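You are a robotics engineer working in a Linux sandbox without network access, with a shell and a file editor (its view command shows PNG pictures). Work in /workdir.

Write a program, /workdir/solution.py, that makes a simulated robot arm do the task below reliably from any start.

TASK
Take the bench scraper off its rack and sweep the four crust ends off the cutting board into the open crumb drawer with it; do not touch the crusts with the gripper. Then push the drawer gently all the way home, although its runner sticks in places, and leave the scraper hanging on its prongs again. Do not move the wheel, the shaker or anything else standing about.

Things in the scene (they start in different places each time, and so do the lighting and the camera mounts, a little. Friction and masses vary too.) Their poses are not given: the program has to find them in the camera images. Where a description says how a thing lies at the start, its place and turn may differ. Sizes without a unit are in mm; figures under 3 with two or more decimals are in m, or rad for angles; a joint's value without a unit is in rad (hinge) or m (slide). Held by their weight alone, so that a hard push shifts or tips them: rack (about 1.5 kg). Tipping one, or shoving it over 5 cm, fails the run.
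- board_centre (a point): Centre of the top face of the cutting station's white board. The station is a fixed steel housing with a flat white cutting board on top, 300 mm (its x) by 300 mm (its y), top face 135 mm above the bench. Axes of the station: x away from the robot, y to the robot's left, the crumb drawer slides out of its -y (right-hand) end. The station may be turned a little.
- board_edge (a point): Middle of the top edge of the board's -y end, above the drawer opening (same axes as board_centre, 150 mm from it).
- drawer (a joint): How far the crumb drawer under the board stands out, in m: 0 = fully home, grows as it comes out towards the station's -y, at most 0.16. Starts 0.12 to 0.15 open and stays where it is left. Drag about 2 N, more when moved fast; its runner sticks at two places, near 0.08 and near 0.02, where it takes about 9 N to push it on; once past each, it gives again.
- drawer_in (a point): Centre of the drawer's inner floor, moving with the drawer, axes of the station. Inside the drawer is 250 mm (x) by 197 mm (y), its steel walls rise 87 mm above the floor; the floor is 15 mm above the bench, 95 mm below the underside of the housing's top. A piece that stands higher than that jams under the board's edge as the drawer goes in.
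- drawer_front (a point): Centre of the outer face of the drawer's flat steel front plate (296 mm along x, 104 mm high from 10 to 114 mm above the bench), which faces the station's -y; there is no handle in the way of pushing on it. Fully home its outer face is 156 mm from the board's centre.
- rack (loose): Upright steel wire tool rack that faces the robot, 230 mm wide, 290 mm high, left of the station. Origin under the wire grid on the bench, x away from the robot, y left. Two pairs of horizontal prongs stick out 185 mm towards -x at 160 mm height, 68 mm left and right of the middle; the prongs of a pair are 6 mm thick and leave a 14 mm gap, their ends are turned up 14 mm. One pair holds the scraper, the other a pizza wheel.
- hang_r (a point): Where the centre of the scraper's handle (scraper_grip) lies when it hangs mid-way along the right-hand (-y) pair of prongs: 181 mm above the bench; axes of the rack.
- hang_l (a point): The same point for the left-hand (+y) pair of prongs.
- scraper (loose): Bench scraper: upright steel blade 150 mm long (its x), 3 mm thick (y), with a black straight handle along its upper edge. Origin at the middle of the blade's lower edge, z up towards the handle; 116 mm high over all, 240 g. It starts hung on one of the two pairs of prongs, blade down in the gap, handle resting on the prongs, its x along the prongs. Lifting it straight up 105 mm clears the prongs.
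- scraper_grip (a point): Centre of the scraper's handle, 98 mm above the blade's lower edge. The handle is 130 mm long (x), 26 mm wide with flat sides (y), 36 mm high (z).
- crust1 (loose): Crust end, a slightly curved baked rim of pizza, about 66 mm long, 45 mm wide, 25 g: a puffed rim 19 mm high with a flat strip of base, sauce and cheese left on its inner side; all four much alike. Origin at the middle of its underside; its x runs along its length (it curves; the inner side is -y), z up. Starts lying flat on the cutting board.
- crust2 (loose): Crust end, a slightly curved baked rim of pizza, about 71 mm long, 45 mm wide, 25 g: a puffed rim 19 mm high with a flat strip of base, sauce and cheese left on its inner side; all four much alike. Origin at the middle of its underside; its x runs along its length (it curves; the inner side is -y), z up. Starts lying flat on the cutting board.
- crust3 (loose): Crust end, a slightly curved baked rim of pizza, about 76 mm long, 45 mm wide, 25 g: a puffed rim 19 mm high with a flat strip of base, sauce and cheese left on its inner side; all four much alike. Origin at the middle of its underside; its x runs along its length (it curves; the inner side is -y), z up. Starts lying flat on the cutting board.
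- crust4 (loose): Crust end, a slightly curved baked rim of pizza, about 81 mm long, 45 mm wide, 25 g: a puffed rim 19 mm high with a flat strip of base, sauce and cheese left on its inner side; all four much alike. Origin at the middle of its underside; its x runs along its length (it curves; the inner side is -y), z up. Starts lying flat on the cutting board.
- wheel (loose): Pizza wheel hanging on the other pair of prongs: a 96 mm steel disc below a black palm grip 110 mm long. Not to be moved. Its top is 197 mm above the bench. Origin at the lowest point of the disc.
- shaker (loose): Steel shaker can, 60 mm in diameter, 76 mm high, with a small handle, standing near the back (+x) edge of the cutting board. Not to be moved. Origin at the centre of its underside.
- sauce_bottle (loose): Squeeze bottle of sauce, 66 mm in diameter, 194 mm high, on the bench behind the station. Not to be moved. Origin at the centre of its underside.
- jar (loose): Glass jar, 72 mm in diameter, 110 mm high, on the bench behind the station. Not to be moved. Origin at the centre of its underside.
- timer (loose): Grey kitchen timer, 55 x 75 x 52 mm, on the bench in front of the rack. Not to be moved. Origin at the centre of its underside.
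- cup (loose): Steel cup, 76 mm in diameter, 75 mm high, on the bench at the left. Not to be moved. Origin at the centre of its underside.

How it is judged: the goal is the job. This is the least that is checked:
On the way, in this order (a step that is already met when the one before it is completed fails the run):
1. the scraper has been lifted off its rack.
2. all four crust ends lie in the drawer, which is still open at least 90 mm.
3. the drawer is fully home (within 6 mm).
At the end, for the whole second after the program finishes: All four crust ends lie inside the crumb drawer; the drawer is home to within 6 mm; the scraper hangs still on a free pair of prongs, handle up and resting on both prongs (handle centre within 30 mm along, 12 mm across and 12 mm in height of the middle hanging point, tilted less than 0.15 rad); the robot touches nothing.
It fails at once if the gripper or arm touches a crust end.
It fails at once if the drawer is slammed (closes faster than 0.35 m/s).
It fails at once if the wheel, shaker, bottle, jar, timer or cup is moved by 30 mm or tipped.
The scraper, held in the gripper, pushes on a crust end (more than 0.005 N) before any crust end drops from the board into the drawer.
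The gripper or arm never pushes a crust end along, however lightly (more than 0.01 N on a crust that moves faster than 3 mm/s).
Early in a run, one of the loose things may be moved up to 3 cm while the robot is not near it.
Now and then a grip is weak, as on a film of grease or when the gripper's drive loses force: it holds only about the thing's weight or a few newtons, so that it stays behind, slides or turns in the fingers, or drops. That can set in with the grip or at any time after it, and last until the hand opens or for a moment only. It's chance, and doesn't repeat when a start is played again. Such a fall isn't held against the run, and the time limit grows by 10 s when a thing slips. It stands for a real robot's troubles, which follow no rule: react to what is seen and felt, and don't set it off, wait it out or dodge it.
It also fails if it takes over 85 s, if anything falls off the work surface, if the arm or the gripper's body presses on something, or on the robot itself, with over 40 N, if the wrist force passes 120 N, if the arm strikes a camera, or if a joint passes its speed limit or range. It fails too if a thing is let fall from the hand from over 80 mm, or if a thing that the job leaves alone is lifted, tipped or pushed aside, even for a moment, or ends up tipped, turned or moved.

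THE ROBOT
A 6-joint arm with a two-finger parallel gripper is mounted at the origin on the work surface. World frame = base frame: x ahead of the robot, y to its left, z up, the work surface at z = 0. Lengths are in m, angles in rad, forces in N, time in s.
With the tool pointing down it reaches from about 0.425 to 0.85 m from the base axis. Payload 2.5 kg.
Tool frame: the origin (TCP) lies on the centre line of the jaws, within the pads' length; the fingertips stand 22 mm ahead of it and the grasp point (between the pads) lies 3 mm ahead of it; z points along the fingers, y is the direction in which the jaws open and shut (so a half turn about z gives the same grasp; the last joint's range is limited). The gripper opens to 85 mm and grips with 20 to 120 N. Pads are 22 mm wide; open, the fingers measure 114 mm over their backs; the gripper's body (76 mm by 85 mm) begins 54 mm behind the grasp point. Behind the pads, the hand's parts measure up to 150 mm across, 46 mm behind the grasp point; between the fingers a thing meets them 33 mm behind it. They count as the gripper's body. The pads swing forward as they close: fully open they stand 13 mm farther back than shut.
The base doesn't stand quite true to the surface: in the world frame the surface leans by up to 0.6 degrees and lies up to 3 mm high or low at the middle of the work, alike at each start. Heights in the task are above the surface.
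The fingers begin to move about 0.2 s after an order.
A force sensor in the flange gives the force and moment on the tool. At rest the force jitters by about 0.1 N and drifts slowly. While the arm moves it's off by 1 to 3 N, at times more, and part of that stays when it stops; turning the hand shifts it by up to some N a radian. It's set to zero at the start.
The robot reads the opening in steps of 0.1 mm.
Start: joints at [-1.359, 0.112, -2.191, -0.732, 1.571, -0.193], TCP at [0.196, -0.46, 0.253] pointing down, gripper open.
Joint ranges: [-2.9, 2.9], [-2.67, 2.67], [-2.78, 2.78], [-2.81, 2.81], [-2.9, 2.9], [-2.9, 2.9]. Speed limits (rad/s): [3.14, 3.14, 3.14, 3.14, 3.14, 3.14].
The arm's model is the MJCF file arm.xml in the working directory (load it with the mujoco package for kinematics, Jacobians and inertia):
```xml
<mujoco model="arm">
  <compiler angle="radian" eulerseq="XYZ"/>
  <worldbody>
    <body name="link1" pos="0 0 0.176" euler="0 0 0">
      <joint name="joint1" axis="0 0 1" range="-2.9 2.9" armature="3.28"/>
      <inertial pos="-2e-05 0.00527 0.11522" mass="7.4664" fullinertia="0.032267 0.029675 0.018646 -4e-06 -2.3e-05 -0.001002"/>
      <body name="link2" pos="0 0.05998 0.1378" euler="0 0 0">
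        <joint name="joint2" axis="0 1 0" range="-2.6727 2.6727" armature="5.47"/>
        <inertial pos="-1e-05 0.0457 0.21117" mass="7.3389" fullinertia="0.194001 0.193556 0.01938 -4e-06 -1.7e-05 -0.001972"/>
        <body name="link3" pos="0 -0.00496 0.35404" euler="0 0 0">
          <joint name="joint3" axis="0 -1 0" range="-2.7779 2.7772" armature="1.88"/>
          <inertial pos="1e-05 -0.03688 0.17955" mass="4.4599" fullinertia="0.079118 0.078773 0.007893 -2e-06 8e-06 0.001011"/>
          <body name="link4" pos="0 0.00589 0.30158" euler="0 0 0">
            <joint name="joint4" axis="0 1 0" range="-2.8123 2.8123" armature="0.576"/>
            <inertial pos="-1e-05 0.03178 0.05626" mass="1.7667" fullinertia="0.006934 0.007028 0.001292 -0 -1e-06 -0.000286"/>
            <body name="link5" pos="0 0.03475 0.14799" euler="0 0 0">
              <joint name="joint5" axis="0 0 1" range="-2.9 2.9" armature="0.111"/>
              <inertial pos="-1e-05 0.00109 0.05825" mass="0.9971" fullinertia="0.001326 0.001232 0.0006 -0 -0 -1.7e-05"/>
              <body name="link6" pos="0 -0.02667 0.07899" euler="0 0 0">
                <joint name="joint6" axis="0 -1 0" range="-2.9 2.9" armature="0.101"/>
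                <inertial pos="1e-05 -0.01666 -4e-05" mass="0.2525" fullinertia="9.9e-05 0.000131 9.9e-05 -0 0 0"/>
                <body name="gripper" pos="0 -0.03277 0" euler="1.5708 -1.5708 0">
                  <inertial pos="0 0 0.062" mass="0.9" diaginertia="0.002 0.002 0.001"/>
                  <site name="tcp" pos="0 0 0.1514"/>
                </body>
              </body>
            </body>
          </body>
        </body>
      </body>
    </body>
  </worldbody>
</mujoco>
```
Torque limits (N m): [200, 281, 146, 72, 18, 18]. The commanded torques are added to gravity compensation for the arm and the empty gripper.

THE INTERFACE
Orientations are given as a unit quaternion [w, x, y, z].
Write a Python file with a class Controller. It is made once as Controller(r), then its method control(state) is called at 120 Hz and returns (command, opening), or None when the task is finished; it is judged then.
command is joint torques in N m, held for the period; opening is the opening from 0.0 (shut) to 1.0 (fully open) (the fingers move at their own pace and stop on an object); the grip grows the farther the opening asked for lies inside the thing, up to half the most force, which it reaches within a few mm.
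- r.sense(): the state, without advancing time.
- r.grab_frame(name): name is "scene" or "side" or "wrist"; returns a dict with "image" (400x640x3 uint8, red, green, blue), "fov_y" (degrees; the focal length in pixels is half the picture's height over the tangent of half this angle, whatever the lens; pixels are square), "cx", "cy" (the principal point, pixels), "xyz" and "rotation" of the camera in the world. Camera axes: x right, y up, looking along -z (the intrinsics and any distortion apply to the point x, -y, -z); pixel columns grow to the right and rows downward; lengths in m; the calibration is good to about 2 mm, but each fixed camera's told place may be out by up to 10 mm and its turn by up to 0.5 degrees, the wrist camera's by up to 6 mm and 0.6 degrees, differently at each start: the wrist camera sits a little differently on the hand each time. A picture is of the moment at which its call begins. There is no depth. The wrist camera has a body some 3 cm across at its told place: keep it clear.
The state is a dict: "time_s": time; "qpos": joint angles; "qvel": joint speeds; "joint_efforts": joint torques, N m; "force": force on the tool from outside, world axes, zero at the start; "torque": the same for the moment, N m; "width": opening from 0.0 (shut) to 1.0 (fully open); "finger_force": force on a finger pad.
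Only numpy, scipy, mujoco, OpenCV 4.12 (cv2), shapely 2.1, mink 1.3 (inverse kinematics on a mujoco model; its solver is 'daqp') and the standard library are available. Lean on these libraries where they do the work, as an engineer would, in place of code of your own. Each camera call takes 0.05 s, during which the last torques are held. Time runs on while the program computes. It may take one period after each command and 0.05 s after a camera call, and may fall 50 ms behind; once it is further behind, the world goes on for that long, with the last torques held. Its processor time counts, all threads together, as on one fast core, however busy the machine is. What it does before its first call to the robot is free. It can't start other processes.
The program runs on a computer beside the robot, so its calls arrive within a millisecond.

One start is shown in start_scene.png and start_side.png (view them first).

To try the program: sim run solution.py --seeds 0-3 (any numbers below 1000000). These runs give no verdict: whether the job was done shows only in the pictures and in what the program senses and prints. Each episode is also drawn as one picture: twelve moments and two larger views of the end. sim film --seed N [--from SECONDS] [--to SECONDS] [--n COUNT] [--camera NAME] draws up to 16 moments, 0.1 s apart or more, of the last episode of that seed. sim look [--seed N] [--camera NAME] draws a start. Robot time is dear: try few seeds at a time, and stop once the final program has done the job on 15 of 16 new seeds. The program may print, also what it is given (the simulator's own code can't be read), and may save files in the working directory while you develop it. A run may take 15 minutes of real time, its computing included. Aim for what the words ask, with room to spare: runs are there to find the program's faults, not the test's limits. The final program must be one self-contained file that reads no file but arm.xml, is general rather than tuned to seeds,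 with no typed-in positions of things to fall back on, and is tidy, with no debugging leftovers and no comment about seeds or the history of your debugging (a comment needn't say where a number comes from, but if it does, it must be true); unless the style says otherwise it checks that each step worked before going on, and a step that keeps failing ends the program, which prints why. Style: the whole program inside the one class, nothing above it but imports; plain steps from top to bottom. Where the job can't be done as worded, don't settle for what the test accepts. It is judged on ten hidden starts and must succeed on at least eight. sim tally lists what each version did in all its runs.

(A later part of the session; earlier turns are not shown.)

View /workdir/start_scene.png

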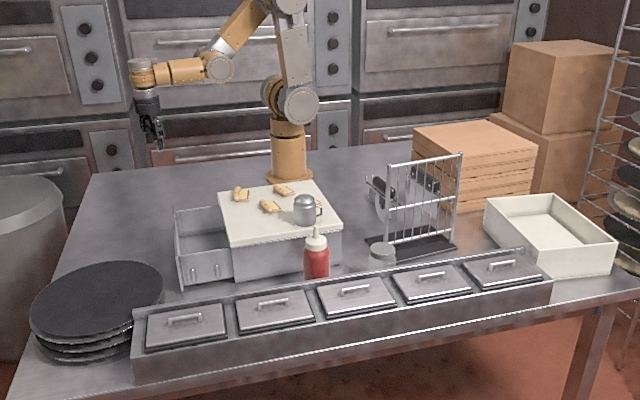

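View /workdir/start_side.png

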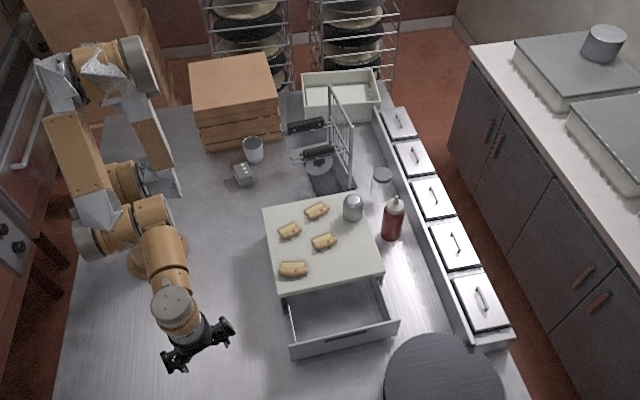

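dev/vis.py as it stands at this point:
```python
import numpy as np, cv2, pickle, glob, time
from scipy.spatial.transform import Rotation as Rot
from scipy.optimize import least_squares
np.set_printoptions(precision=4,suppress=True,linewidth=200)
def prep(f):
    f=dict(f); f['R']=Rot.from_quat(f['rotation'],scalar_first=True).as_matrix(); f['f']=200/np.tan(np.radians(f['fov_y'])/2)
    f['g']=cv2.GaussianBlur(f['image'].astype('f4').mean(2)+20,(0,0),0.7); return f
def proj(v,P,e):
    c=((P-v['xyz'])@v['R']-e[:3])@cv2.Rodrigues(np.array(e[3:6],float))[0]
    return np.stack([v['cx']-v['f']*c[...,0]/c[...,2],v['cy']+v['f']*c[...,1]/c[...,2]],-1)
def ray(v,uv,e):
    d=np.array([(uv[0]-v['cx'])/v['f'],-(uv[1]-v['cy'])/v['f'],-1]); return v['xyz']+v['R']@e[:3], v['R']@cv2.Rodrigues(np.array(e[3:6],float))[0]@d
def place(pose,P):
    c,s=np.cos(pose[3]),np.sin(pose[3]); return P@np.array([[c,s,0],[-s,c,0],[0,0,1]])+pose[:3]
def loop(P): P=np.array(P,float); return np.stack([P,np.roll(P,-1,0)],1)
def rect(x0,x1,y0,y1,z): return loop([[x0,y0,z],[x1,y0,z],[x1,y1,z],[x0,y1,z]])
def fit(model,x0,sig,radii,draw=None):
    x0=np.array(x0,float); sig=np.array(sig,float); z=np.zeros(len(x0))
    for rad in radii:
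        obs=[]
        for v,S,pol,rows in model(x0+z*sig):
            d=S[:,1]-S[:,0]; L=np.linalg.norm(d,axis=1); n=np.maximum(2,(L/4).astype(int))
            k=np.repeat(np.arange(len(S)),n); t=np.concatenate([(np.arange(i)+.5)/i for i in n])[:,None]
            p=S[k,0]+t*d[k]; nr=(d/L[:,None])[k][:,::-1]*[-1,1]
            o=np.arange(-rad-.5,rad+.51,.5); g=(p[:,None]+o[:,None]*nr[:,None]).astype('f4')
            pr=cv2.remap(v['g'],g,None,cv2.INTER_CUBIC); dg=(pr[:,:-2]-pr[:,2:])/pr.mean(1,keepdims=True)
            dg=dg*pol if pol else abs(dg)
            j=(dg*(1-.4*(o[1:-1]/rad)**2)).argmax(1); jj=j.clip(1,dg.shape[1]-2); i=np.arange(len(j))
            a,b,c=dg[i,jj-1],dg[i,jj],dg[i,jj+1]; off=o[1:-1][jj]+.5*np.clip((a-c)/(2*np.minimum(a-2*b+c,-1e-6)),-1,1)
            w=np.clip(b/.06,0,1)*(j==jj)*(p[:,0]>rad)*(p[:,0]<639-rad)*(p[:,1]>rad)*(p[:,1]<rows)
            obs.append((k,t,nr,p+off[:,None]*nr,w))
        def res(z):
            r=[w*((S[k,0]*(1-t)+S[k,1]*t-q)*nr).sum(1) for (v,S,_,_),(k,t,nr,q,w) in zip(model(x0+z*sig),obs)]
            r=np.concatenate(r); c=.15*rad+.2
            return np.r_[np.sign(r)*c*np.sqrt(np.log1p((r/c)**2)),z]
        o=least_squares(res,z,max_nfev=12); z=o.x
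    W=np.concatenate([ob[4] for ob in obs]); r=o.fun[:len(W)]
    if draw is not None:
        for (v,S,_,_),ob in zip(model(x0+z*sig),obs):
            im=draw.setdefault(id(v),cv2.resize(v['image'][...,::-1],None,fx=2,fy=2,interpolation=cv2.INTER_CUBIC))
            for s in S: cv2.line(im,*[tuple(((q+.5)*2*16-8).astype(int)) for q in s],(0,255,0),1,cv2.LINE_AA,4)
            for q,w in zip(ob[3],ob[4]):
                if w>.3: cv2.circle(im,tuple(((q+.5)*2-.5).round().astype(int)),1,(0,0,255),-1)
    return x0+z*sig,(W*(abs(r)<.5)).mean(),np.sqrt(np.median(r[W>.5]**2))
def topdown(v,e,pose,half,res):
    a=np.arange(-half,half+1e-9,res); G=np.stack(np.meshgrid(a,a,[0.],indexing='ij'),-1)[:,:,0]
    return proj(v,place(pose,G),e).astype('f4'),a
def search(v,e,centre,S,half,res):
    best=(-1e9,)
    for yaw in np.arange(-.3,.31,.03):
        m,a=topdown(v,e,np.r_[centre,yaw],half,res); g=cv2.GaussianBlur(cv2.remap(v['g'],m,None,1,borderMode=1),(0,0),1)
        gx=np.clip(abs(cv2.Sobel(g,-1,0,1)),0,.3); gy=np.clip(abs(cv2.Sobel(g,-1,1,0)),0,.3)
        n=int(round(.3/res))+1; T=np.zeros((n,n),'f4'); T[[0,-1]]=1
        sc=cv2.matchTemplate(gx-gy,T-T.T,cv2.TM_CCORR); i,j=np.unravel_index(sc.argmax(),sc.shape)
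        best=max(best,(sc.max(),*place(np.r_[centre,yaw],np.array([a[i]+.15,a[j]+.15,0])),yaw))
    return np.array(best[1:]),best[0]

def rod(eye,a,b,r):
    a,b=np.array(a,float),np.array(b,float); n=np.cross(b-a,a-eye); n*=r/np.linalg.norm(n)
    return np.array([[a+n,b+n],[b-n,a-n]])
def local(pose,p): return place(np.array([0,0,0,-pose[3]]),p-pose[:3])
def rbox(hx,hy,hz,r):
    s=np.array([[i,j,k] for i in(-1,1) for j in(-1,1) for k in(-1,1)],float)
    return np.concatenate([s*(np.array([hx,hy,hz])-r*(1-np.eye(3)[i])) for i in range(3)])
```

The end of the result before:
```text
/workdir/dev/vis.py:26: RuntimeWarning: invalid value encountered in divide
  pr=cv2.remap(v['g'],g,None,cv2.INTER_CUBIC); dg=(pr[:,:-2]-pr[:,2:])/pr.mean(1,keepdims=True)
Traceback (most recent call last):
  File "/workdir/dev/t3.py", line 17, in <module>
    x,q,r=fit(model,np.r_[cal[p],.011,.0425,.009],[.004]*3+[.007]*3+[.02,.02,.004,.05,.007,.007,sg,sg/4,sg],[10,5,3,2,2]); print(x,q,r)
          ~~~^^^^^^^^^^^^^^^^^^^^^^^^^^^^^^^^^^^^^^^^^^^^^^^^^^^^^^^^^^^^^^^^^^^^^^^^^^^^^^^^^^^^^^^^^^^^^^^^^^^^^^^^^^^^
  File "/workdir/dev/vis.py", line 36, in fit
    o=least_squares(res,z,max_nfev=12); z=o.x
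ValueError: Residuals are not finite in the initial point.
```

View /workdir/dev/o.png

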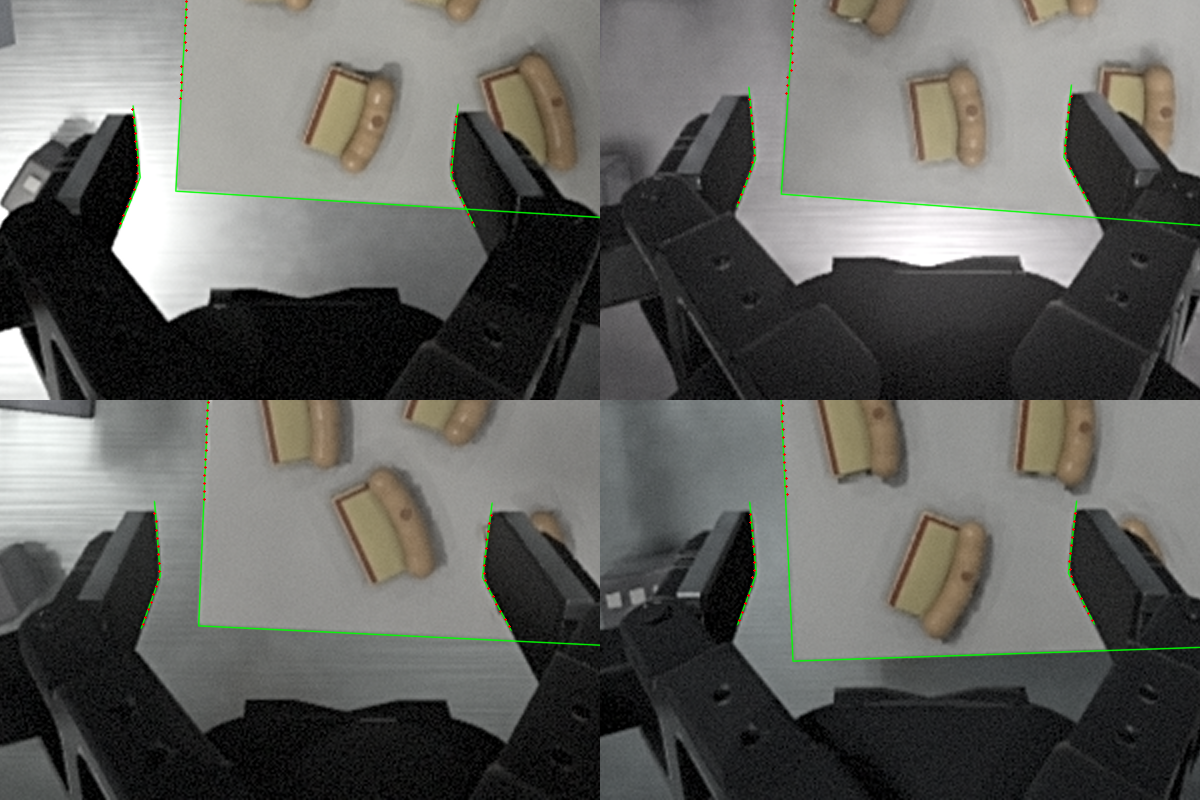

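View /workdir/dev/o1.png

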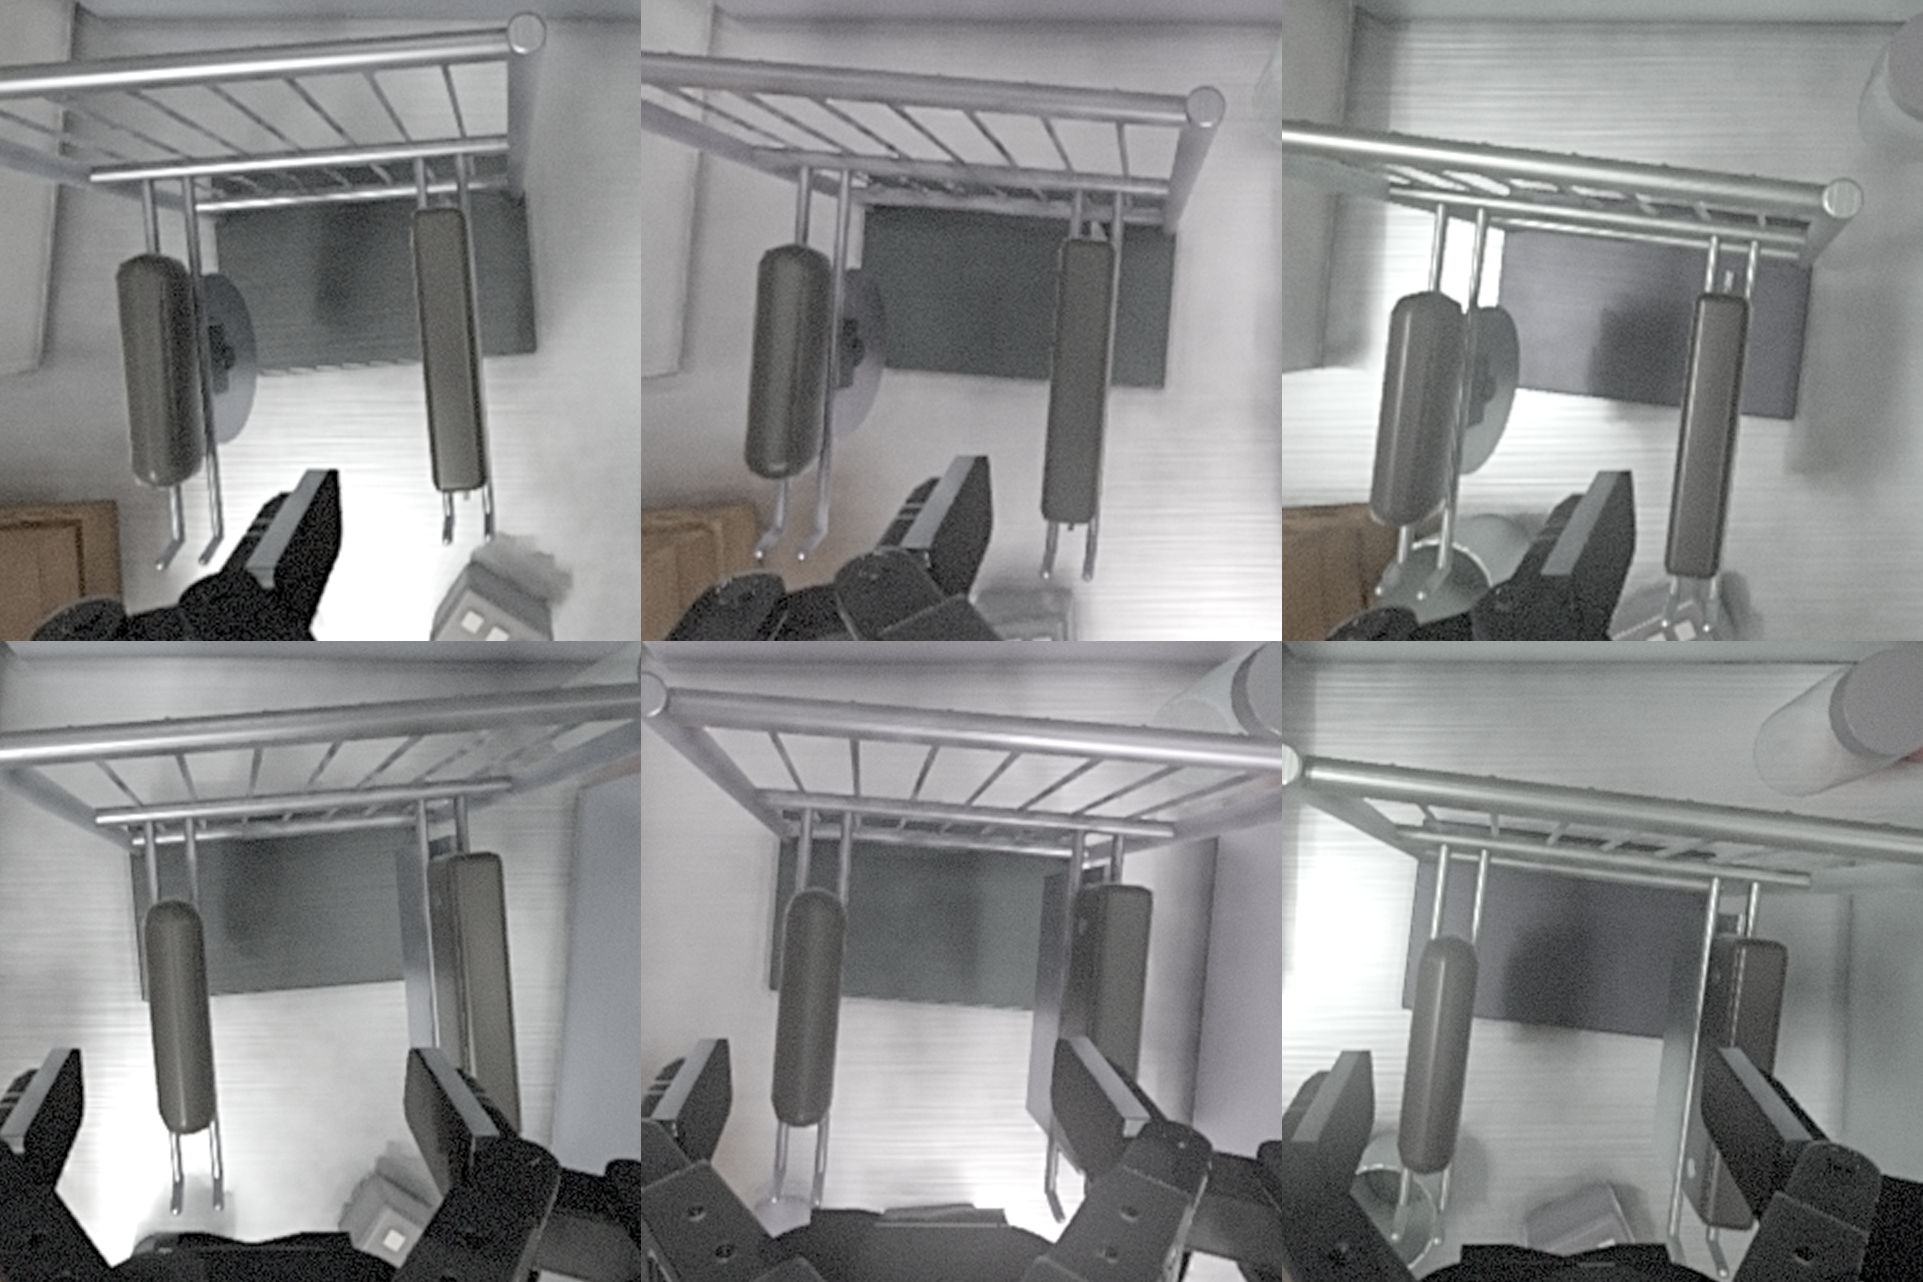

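```bash
cd /workdir/dev; sed -i 's/cv2.INTER_CUBIC); dg=/cv2.INTER_CUBIC,borderMode=1); dg=/' vis.py; python t3.py
```

View /workdir/dev/o.png

View /workdir/dev/o1.png

```text
[ 0.0049  0.002   0.0013  0.0044 -0.0012 -0.0041  0.5589 -0.1128  0.127  -0.0698  0.0084 -0.0093  0.0104  0.0426  0.0091] 0.45069838 0.15737631613394706
[ 0.0048  0.001   0.0011  0.0066 -0.0013 -0.0036  0.5588 -0.1128  0.127  -0.0695  0.0082 -0.0104  0.011   0.0425  0.009 ] 0.45122057 0.17428227933450305
[ 0.0016 -0.0033  0.0022  0.0073  0.0018 -0.0068  0.5501 -0.1135  0.1269 -0.0842  0.0079 -0.006   0.0105  0.0425  0.0092] 0.43768546 0.14875467684710483
[ 0.0015 -0.0041  0.0022  0.0091  0.0015 -0.0065  0.55   -0.1135  0.1271 -0.0841  0.0075 -0.0068  0.011   0.0425  0.009 ] 0.4329097 0.14781781227865867
postR [0.6634 0.1397 0.2908] postL [0.6805 0.3541 0.2941]
[-0.0012 -0.0001 -0.0046  0.0015  0.0055  0.0039  0.5365 -0.118   0.1274 -0.0462  0.0087 -0.0133  0.0111  0.0425  0.0089] 0.41247195 0.16660322631570762
[-0.0011  0.0001 -0.0047  0.0011  0.0056  0.0038  0.5365 -0.118   0.1273 -0.0462  0.0088 -0.013   0.011   0.0425  0.009 ] 0.4108638 0.16926349818288502
[ 0.0011  0.0023  0.0012 -0.0031  0.004  -0.0048  0.5227 -0.1036  0.1284  0.0298  0.0079 -0.0078  0.0102  0.0427  0.0087] 0.45509776 0.1172583167649714
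[ 0.0012  0.0009  0.      0.0005  0.0043 -0.0039  0.5228 -0.1034  0.1274  0.0302  0.0072 -0.0087  0.011   0.0425  0.009 ] 0.45203608 0.1362788013250028
```

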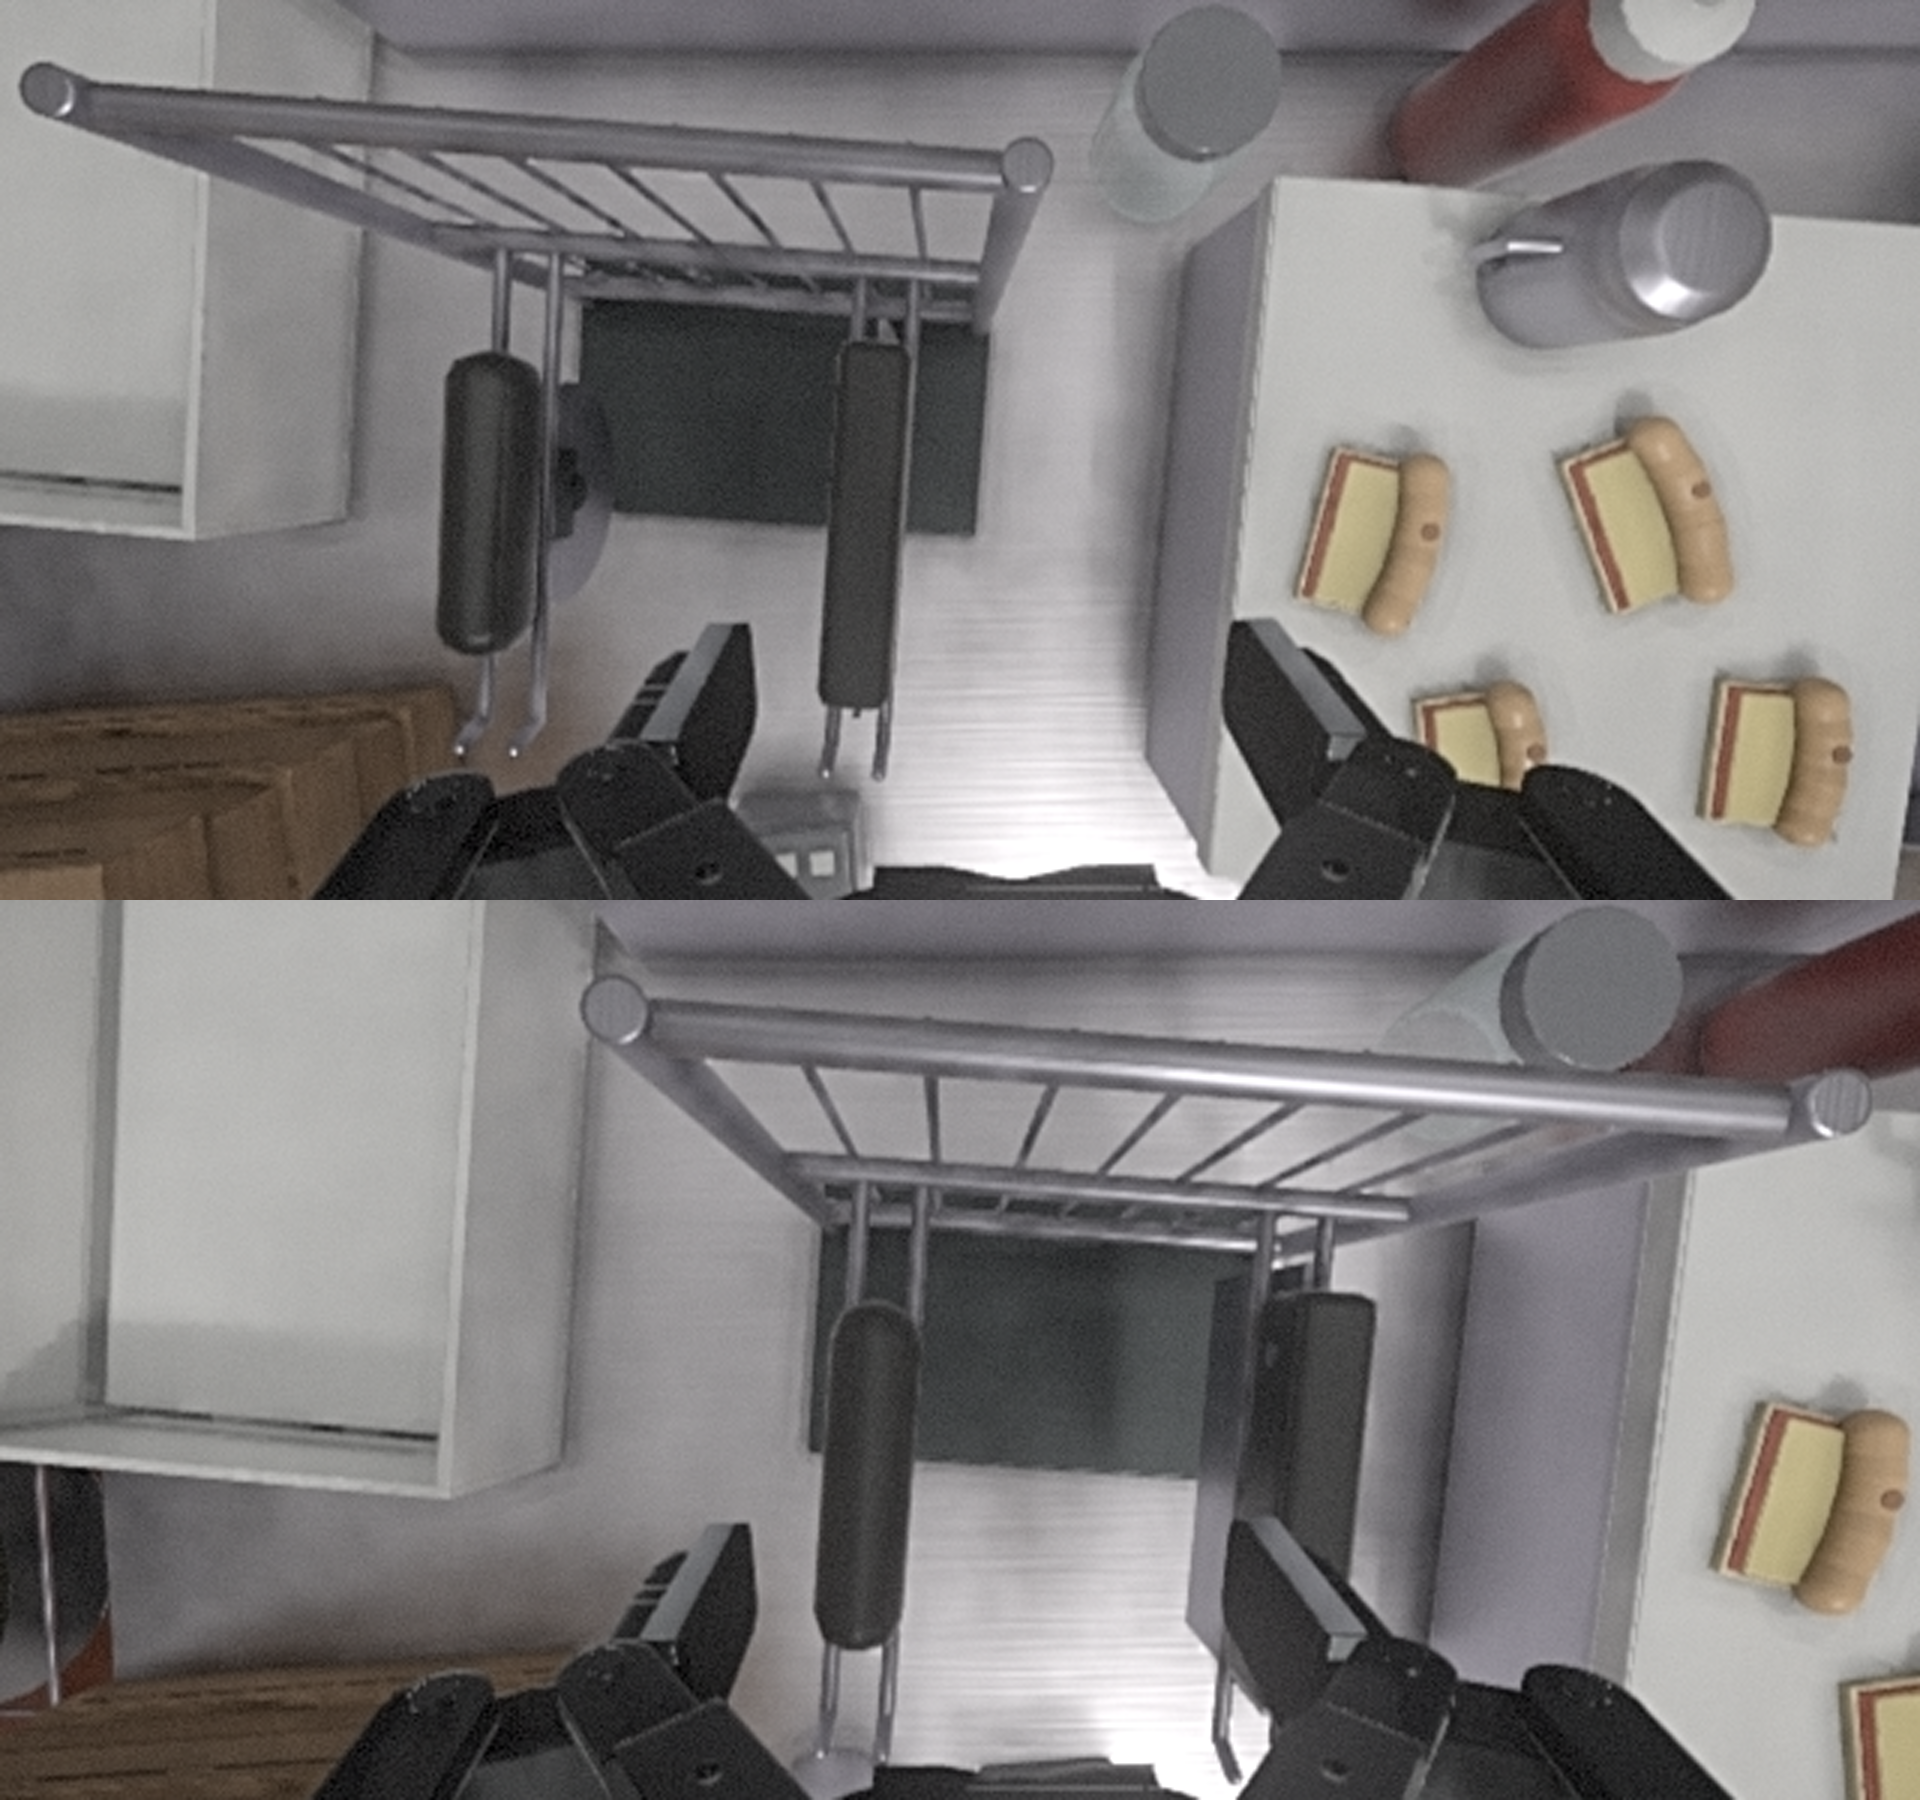

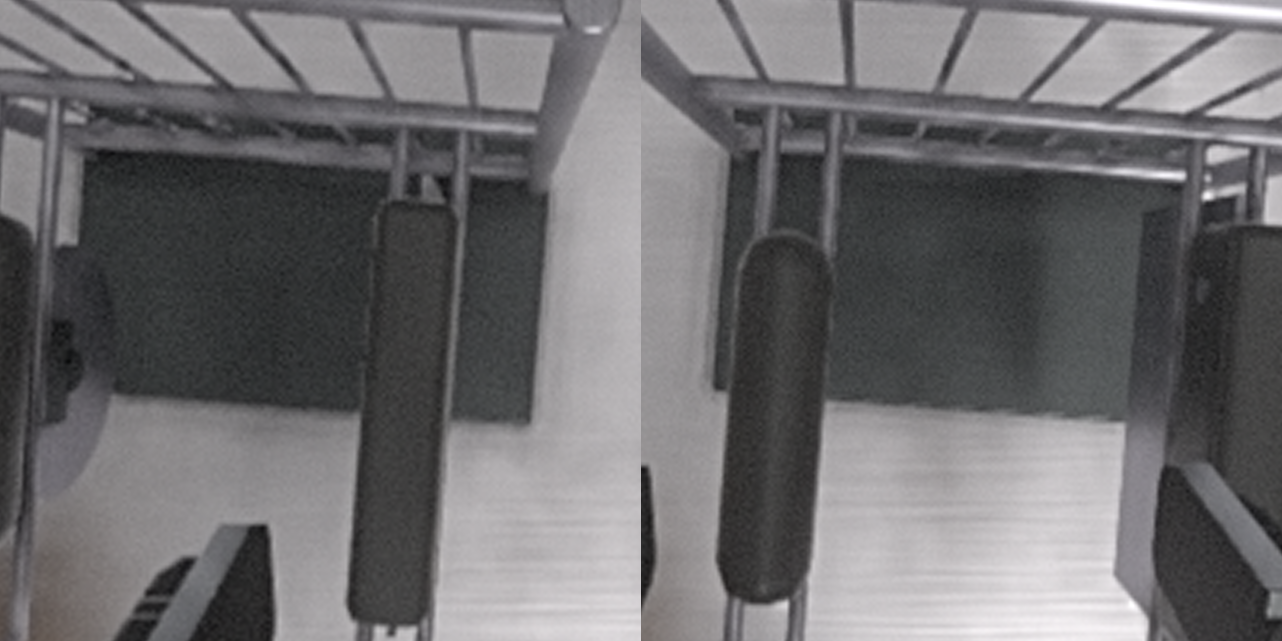

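```bash
cd /workdir/dev; cat > t4.py <<'E'
from vis import *
cal=pickle.load(open('cal3.pkl','rb'))
init={0:(.680,.238,.075),1:(.672,.247,-.08),2:(.645,.247,-.11),3:(.612,.318,.07)}
ims=[]
for ii,p in enumerate(sorted(glob.glob('p2_*.pkl'))):
    L,F=pickle.load(open(p,'rb')); V=[prep(f) for f in F]; D={}; e=cal[p][:6]
    Rt=cv2.Rodrigues(np.r_[cal[p][10:12],0])[0]
    def model(x):
        out=[]; px,py,tz,tr,cx,cz,cr,hx,hz,wx,wl=x[4:]
        for v in V[4:7]:
            eye=local(x[:4],v['xyz']+v['R']@e[:3]); P=lambda S:proj(v,place(x[:4],S@Rt.T),e)
            out.append((v,P(rect(px,0,-py,py,.006)[[0,2,3]]),-1,250))
            S=[rod(eye,[0,-.09,tz],[0,.09,tz],tr),rod(eye,[cx,-.09,cz],[cx,.09,cz],cr)]
            S+=[rod(eye,[-.012,y,.16],[-.03,y,.16],.003) for y in(-.078,-.058,.058,.078)]
            S+=[rod(eye,[0,y,.2],[0,y,.27],.007) for y in(-.108,.108)]
            out.append((v,P(np.concatenate(S)),0,250))
            for key,Q in (('s',rbox(.065,.013,.018,.003)+[hx,-.068,hz]),('w',rbox(wl,.014,.017,.008)+[wx,.068,.18])):
                q=P(Q); 
                if (id(v),key) not in H: H[id(v),key]=cv2.convexHull(q.astype('f4'),returnPoints=False)[:,0]
                h=H[id(v),key]; out.append((v,np.stack([q[np.roll(h,-1)],q[h]],1),-1,250))
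        return out
    H={}
    a=init[ii]
    x,q,r=fit(model,[a[0],a[1],-.003,a[2],-.118,.115,.283,.005,-.005,.16,.004,-.098,.181,-.098,.055],[.02,.02,.004,.05,.004,.002,.003,.001,.003,.002,.001,.005,.002,.005,.002],[10,6,4,3,2,2],D); print(x,q,r)
    ims.append(np.hstack([D[id(V[5])][:600,:800],D[id(V[6])][:600,300:1280]]))
cv2.imwrite('o.png',np.vstack(ims))
E
python t4.py
```

View /workdir/dev/o.png

```text
[ 0.6809  0.2378 -0.0006  0.084  -0.1169  0.1143  0.285   0.0027 -0.0063  0.1606  0.0061 -0.0974  0.182  -0.0991  0.0513] 0.42552924 0.2838313668206888
[ 0.6762  0.2499 -0.0035 -0.0804 -0.1206  0.1152  0.2701  0.0013 -0.0107  0.1597  0.0069 -0.098   0.1802 -0.0995  0.0528] 0.45912015 0.3661888759464653
[ 0.6478  0.2525 -0.0034 -0.1207 -0.1141  0.1157  0.2822  0.0064 -0.0026  0.1586  0.     -0.0899  0.1812 -0.094   0.0532] 0.47242352 0.318507699761503
[ 0.6113  0.3166 -0.0027  0.076  -0.1197  0.1155  0.2789  0.0054 -0.004   0.1597  0.0024 -0.0939  0.1786 -0.0955  0.0554] 0.2063876 0.4490389276697295
```

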